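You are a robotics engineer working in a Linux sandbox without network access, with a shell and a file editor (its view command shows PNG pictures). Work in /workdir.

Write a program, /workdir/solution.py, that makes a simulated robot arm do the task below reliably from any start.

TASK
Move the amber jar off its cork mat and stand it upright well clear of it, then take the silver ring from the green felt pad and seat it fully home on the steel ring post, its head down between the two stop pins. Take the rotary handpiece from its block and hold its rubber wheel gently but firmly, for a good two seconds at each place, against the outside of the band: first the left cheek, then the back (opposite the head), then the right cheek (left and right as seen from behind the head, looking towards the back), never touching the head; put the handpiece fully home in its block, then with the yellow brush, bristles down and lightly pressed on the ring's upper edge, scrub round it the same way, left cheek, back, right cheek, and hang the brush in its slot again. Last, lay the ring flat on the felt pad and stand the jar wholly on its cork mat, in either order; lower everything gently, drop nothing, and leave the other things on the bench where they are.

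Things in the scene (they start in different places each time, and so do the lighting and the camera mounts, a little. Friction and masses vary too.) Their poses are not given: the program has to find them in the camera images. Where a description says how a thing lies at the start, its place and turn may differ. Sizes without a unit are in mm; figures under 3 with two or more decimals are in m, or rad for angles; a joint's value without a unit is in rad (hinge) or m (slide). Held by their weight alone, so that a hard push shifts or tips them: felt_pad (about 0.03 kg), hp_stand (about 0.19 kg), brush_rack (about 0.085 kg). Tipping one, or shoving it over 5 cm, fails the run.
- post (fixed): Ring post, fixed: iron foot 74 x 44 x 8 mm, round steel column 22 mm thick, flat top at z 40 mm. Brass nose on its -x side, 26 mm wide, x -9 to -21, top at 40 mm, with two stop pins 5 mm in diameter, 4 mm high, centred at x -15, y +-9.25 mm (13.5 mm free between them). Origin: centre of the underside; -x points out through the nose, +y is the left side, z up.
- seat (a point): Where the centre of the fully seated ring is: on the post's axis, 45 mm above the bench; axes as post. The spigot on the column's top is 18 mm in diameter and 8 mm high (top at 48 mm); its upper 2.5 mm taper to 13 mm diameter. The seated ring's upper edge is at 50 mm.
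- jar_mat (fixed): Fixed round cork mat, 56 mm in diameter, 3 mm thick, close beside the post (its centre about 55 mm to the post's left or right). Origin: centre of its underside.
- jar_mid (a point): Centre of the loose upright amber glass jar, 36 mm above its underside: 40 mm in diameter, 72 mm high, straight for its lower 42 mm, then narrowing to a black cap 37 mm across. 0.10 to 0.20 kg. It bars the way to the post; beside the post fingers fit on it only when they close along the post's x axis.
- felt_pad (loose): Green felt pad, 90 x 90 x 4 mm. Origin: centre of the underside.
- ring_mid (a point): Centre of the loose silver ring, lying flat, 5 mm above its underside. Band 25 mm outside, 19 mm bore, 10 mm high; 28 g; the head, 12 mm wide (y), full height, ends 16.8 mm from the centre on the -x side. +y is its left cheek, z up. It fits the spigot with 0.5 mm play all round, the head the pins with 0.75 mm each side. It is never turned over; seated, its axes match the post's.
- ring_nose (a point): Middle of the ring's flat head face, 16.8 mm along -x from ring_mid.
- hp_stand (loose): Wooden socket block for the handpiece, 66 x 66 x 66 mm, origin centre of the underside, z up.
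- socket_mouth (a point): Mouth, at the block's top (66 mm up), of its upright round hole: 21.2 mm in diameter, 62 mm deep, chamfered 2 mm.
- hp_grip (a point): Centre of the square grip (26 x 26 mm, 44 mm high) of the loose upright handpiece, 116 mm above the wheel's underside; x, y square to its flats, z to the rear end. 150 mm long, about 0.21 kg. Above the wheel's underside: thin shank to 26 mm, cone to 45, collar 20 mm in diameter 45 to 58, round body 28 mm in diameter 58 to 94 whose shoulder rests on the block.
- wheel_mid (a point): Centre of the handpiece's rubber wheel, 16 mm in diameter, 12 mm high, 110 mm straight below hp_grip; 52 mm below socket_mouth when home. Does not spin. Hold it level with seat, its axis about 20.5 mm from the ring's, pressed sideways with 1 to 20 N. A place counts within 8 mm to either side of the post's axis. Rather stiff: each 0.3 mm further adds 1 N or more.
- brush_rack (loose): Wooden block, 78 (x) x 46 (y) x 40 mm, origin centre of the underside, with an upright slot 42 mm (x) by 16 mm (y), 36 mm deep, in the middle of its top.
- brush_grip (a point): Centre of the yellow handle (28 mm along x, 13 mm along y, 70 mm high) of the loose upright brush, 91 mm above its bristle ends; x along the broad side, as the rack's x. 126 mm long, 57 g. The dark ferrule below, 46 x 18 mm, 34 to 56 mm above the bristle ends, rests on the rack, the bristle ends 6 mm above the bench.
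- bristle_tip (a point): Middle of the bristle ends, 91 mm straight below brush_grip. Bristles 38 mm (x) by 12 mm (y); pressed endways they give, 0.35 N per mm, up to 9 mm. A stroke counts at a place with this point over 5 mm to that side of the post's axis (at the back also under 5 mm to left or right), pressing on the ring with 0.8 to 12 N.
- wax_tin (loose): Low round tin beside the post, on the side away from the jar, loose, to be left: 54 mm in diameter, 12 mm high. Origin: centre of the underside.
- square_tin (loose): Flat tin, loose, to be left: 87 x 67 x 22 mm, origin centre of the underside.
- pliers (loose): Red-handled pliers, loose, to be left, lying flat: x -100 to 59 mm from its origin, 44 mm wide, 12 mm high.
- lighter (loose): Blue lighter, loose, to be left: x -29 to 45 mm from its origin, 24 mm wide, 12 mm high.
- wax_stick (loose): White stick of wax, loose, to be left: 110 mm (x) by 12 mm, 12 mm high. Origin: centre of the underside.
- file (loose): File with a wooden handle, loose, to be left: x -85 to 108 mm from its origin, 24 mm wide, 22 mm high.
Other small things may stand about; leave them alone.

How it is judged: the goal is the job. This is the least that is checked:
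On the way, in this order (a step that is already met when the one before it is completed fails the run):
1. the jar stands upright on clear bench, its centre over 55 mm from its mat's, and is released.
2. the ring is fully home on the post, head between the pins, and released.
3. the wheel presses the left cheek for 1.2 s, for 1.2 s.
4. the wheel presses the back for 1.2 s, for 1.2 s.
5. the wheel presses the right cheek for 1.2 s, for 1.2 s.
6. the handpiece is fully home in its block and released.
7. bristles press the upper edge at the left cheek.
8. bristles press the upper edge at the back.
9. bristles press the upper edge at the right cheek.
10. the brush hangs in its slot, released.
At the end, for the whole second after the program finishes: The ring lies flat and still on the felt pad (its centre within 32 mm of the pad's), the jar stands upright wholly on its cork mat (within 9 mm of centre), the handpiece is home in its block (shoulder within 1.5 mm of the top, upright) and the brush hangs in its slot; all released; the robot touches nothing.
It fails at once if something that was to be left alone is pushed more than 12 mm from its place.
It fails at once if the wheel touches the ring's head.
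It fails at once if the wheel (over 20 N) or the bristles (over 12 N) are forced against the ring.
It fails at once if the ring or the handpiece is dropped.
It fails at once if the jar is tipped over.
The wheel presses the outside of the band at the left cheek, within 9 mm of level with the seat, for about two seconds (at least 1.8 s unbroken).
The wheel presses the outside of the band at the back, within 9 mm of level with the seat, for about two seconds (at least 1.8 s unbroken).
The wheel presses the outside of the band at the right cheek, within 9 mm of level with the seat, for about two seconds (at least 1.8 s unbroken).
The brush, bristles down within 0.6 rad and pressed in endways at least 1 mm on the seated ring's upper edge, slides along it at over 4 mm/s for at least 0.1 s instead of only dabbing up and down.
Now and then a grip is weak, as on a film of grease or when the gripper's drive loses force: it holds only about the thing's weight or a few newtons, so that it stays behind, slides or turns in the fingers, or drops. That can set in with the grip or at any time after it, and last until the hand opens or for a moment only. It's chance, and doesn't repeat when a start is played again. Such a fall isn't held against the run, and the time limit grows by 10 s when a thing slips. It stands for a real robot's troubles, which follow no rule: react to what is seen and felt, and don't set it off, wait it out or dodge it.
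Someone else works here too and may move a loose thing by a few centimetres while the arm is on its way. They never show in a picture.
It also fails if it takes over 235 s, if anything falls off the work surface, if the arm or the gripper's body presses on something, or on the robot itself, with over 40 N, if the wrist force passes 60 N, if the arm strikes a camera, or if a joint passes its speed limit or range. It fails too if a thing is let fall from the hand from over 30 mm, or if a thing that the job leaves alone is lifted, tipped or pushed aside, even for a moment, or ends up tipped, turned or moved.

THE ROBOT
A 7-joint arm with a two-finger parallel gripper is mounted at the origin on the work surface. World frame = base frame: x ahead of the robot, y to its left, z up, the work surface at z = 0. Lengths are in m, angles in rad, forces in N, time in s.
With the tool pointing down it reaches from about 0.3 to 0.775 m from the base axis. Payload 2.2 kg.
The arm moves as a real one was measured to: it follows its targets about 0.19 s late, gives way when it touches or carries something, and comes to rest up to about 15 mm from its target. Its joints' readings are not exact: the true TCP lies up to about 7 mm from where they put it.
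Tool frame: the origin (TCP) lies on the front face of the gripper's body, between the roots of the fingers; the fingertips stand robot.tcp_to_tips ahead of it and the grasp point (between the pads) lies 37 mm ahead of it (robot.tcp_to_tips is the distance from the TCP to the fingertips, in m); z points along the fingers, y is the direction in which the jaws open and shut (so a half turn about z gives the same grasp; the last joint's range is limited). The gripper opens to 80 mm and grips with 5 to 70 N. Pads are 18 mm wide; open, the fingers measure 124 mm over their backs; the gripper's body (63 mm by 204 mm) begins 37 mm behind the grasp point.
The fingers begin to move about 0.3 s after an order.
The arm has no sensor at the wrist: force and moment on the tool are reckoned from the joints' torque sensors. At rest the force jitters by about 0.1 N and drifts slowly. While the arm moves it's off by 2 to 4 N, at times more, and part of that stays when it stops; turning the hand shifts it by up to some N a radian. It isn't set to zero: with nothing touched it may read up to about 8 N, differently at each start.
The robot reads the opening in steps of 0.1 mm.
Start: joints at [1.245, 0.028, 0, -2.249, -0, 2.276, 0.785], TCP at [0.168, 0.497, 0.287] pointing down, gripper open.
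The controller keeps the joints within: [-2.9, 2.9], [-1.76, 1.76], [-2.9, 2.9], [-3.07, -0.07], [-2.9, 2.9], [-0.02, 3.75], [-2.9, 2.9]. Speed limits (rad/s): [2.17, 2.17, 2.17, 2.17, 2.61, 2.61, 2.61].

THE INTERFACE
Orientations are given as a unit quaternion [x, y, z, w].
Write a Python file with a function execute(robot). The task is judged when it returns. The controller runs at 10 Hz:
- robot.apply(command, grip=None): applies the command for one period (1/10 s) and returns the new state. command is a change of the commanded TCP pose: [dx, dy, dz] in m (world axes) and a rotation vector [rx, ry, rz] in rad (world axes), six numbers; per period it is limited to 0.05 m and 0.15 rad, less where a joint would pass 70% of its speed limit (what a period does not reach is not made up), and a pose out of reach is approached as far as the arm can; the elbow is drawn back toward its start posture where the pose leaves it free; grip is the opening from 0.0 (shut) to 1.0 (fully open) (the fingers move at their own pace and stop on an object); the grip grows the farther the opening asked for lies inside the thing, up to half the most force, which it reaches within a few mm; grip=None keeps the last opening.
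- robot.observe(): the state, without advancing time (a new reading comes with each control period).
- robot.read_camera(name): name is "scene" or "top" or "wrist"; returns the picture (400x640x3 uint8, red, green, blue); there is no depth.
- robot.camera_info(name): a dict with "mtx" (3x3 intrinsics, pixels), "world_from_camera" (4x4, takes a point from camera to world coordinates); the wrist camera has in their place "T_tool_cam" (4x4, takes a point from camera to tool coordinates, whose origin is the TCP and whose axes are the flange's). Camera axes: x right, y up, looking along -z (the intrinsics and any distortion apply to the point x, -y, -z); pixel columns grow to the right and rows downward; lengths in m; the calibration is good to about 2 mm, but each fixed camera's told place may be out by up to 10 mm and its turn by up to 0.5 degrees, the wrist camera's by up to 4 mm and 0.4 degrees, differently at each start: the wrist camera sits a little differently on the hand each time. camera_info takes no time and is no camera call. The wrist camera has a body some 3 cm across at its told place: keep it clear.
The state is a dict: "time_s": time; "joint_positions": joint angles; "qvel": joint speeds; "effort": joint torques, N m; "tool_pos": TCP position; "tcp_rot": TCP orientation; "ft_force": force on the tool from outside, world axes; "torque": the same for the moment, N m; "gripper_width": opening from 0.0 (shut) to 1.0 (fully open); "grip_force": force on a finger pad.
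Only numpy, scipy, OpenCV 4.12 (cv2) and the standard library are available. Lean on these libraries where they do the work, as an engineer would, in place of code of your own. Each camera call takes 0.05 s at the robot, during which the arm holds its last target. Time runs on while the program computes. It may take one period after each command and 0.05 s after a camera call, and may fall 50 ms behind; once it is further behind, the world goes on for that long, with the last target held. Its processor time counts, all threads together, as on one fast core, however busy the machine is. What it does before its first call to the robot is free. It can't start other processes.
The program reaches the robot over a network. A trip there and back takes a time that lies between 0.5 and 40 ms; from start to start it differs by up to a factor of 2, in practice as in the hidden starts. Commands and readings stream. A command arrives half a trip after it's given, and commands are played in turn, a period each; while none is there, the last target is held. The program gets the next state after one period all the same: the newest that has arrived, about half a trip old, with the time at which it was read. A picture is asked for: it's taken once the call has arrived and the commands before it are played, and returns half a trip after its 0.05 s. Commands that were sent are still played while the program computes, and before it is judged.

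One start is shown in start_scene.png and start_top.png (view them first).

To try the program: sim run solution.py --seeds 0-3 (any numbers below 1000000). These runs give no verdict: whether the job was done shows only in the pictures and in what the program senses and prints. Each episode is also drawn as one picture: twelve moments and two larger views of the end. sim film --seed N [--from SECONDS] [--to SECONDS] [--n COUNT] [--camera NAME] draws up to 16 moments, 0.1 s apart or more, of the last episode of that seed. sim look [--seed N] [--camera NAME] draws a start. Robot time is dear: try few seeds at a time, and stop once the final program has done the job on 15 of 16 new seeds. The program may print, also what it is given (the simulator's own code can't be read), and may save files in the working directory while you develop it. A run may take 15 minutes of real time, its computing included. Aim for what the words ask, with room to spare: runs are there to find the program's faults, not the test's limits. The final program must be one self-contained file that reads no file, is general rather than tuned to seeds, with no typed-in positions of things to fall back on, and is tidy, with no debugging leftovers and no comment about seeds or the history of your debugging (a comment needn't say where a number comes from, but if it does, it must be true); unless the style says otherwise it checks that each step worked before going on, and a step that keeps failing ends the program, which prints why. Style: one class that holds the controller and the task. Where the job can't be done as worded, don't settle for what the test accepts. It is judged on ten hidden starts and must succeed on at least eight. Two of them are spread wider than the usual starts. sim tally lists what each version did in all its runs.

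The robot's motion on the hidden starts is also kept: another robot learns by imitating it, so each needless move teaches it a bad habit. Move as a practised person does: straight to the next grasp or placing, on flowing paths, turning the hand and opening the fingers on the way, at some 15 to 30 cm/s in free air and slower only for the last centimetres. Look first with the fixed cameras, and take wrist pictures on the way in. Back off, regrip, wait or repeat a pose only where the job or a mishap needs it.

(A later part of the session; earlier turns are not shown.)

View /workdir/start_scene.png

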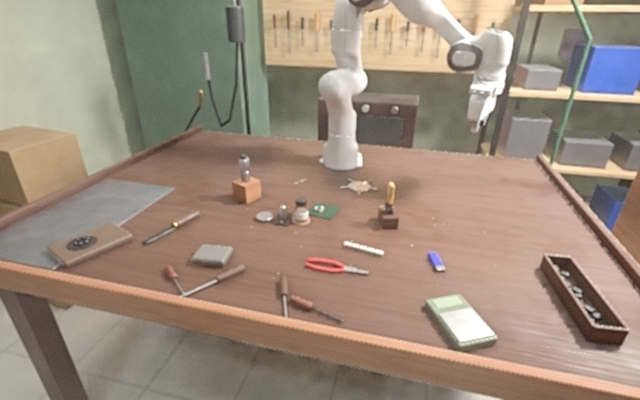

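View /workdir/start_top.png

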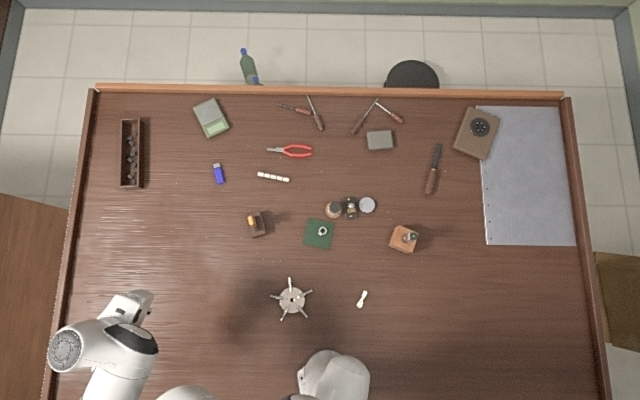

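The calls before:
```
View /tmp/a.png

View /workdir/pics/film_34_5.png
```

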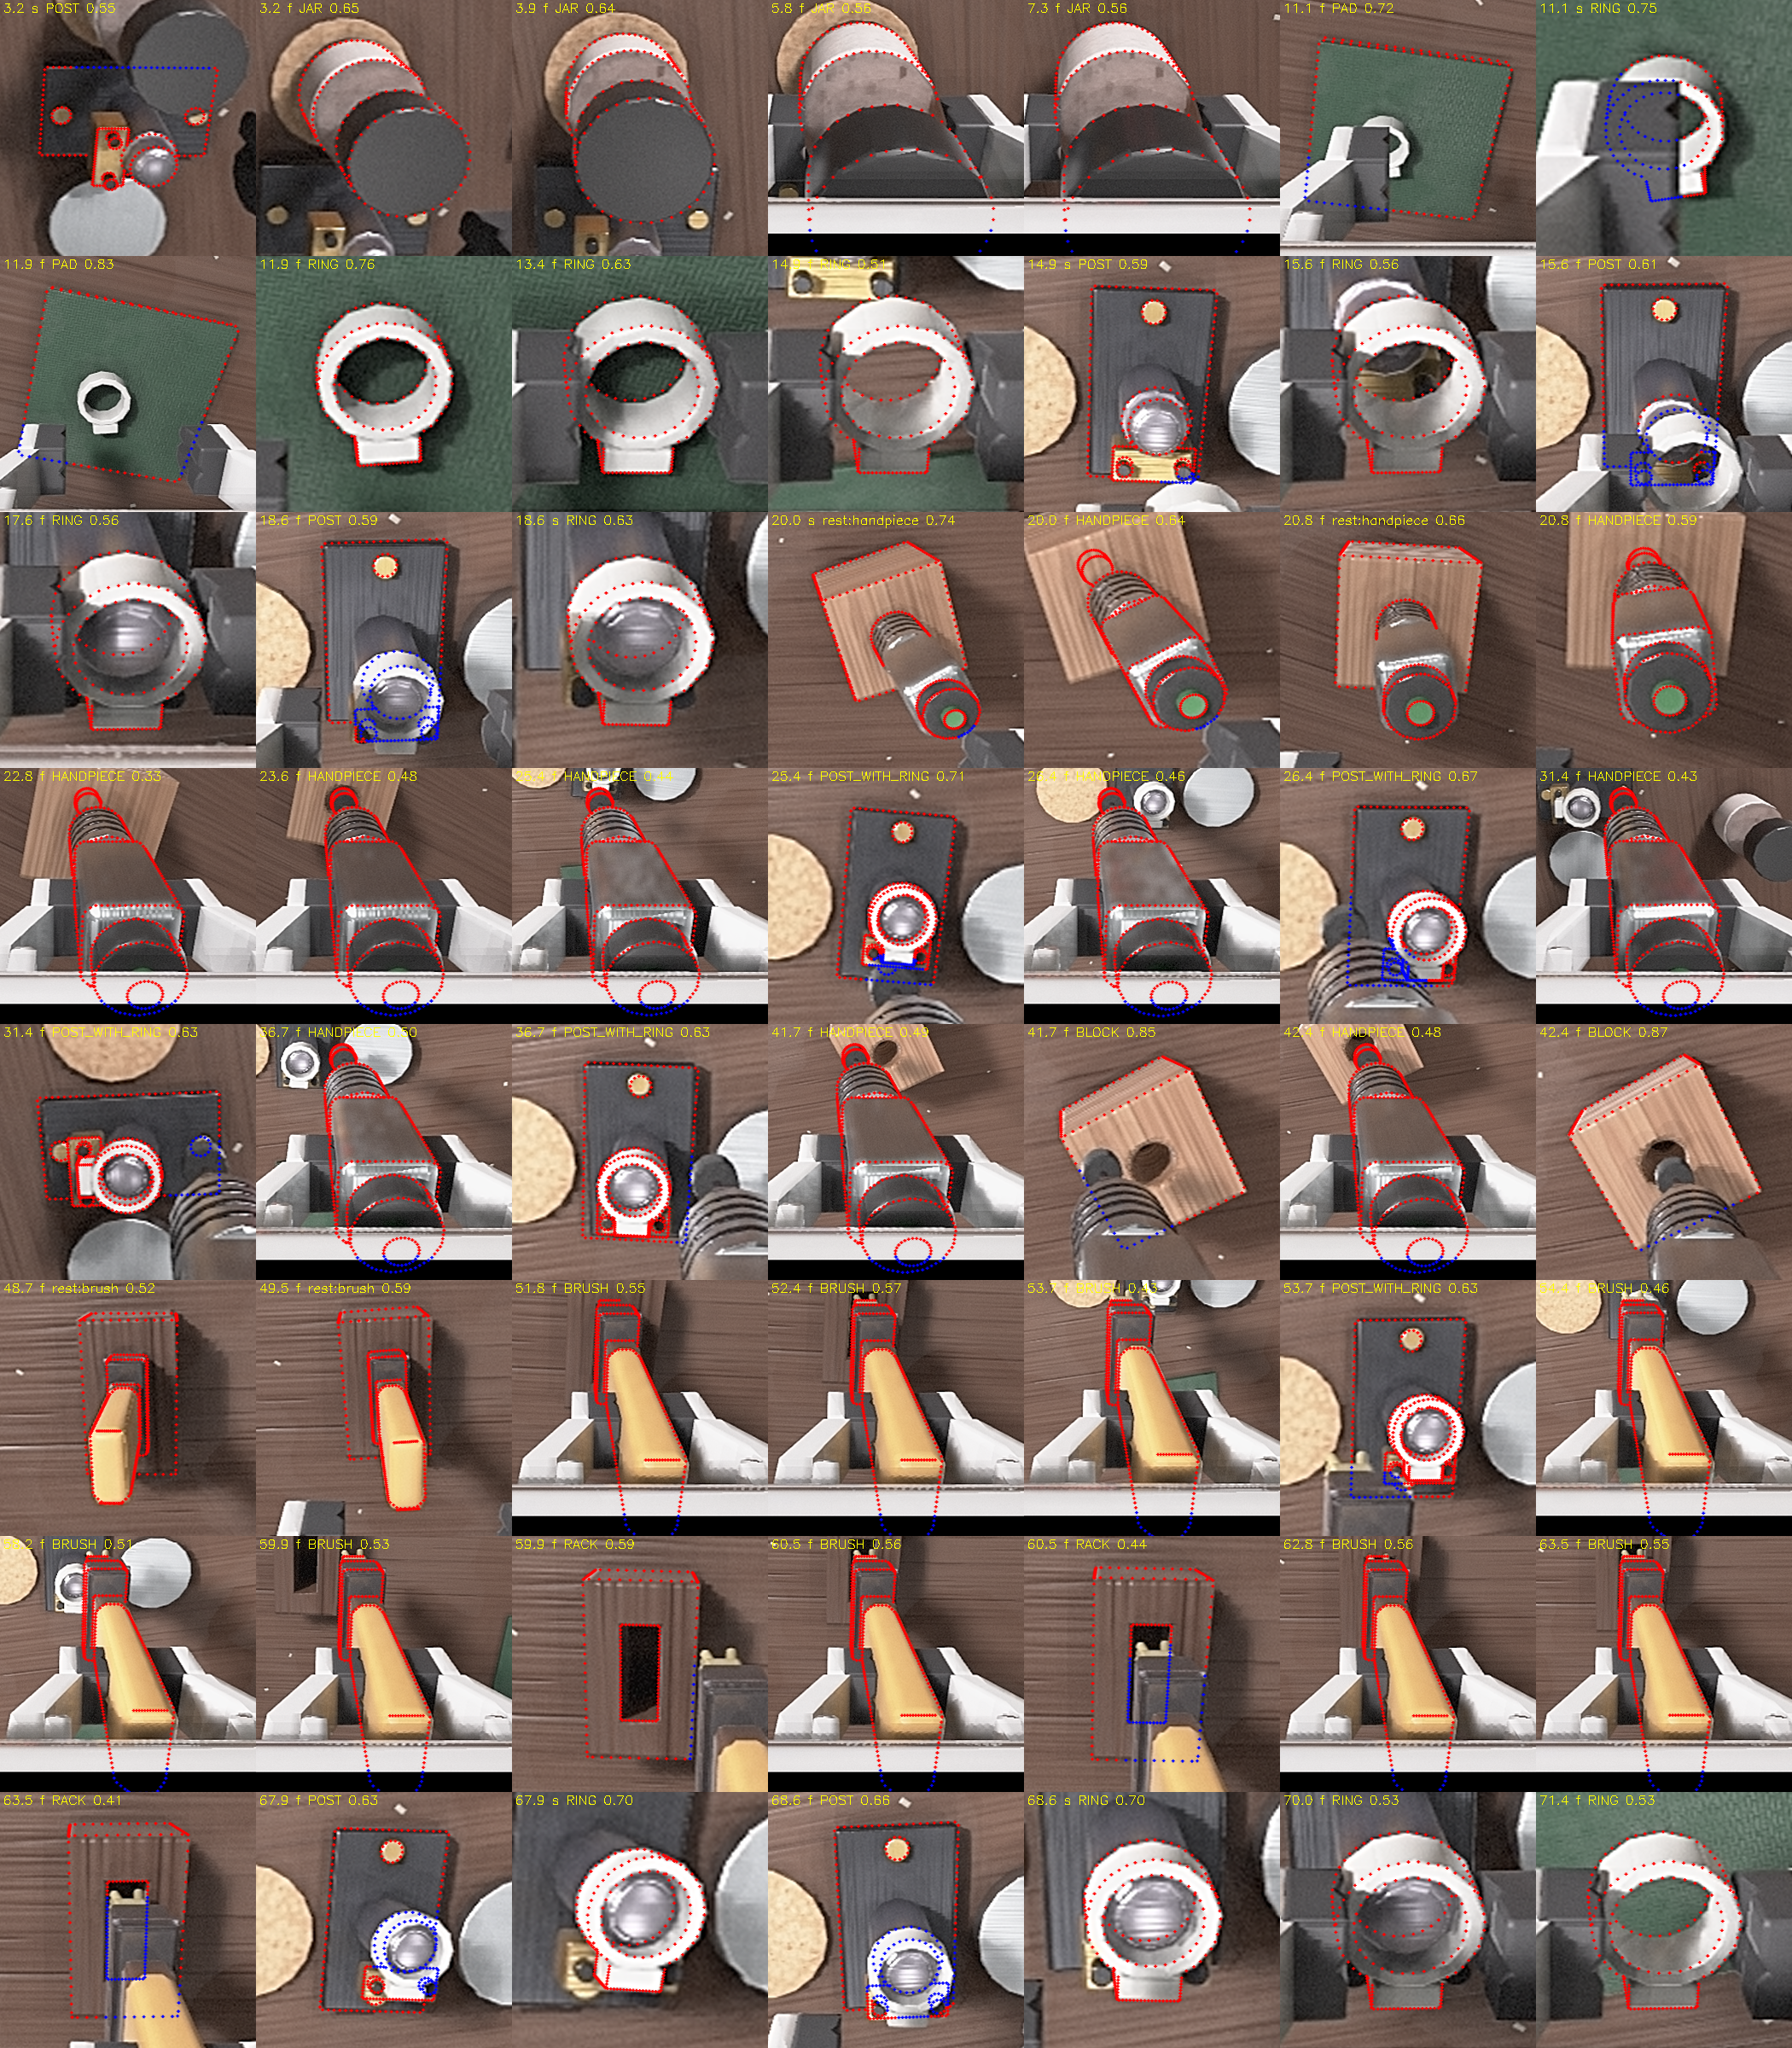

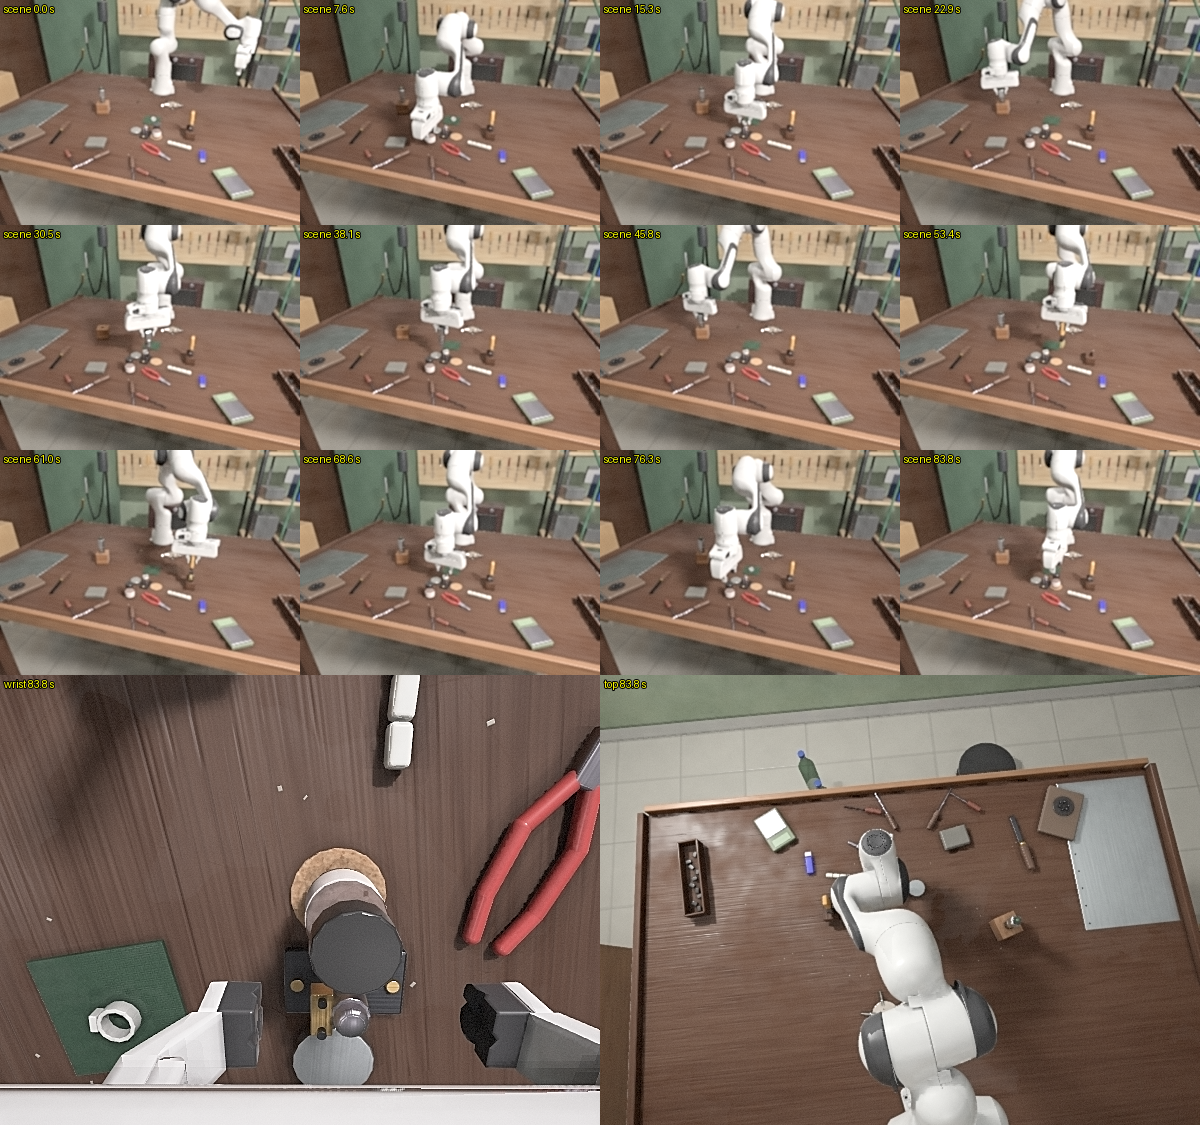

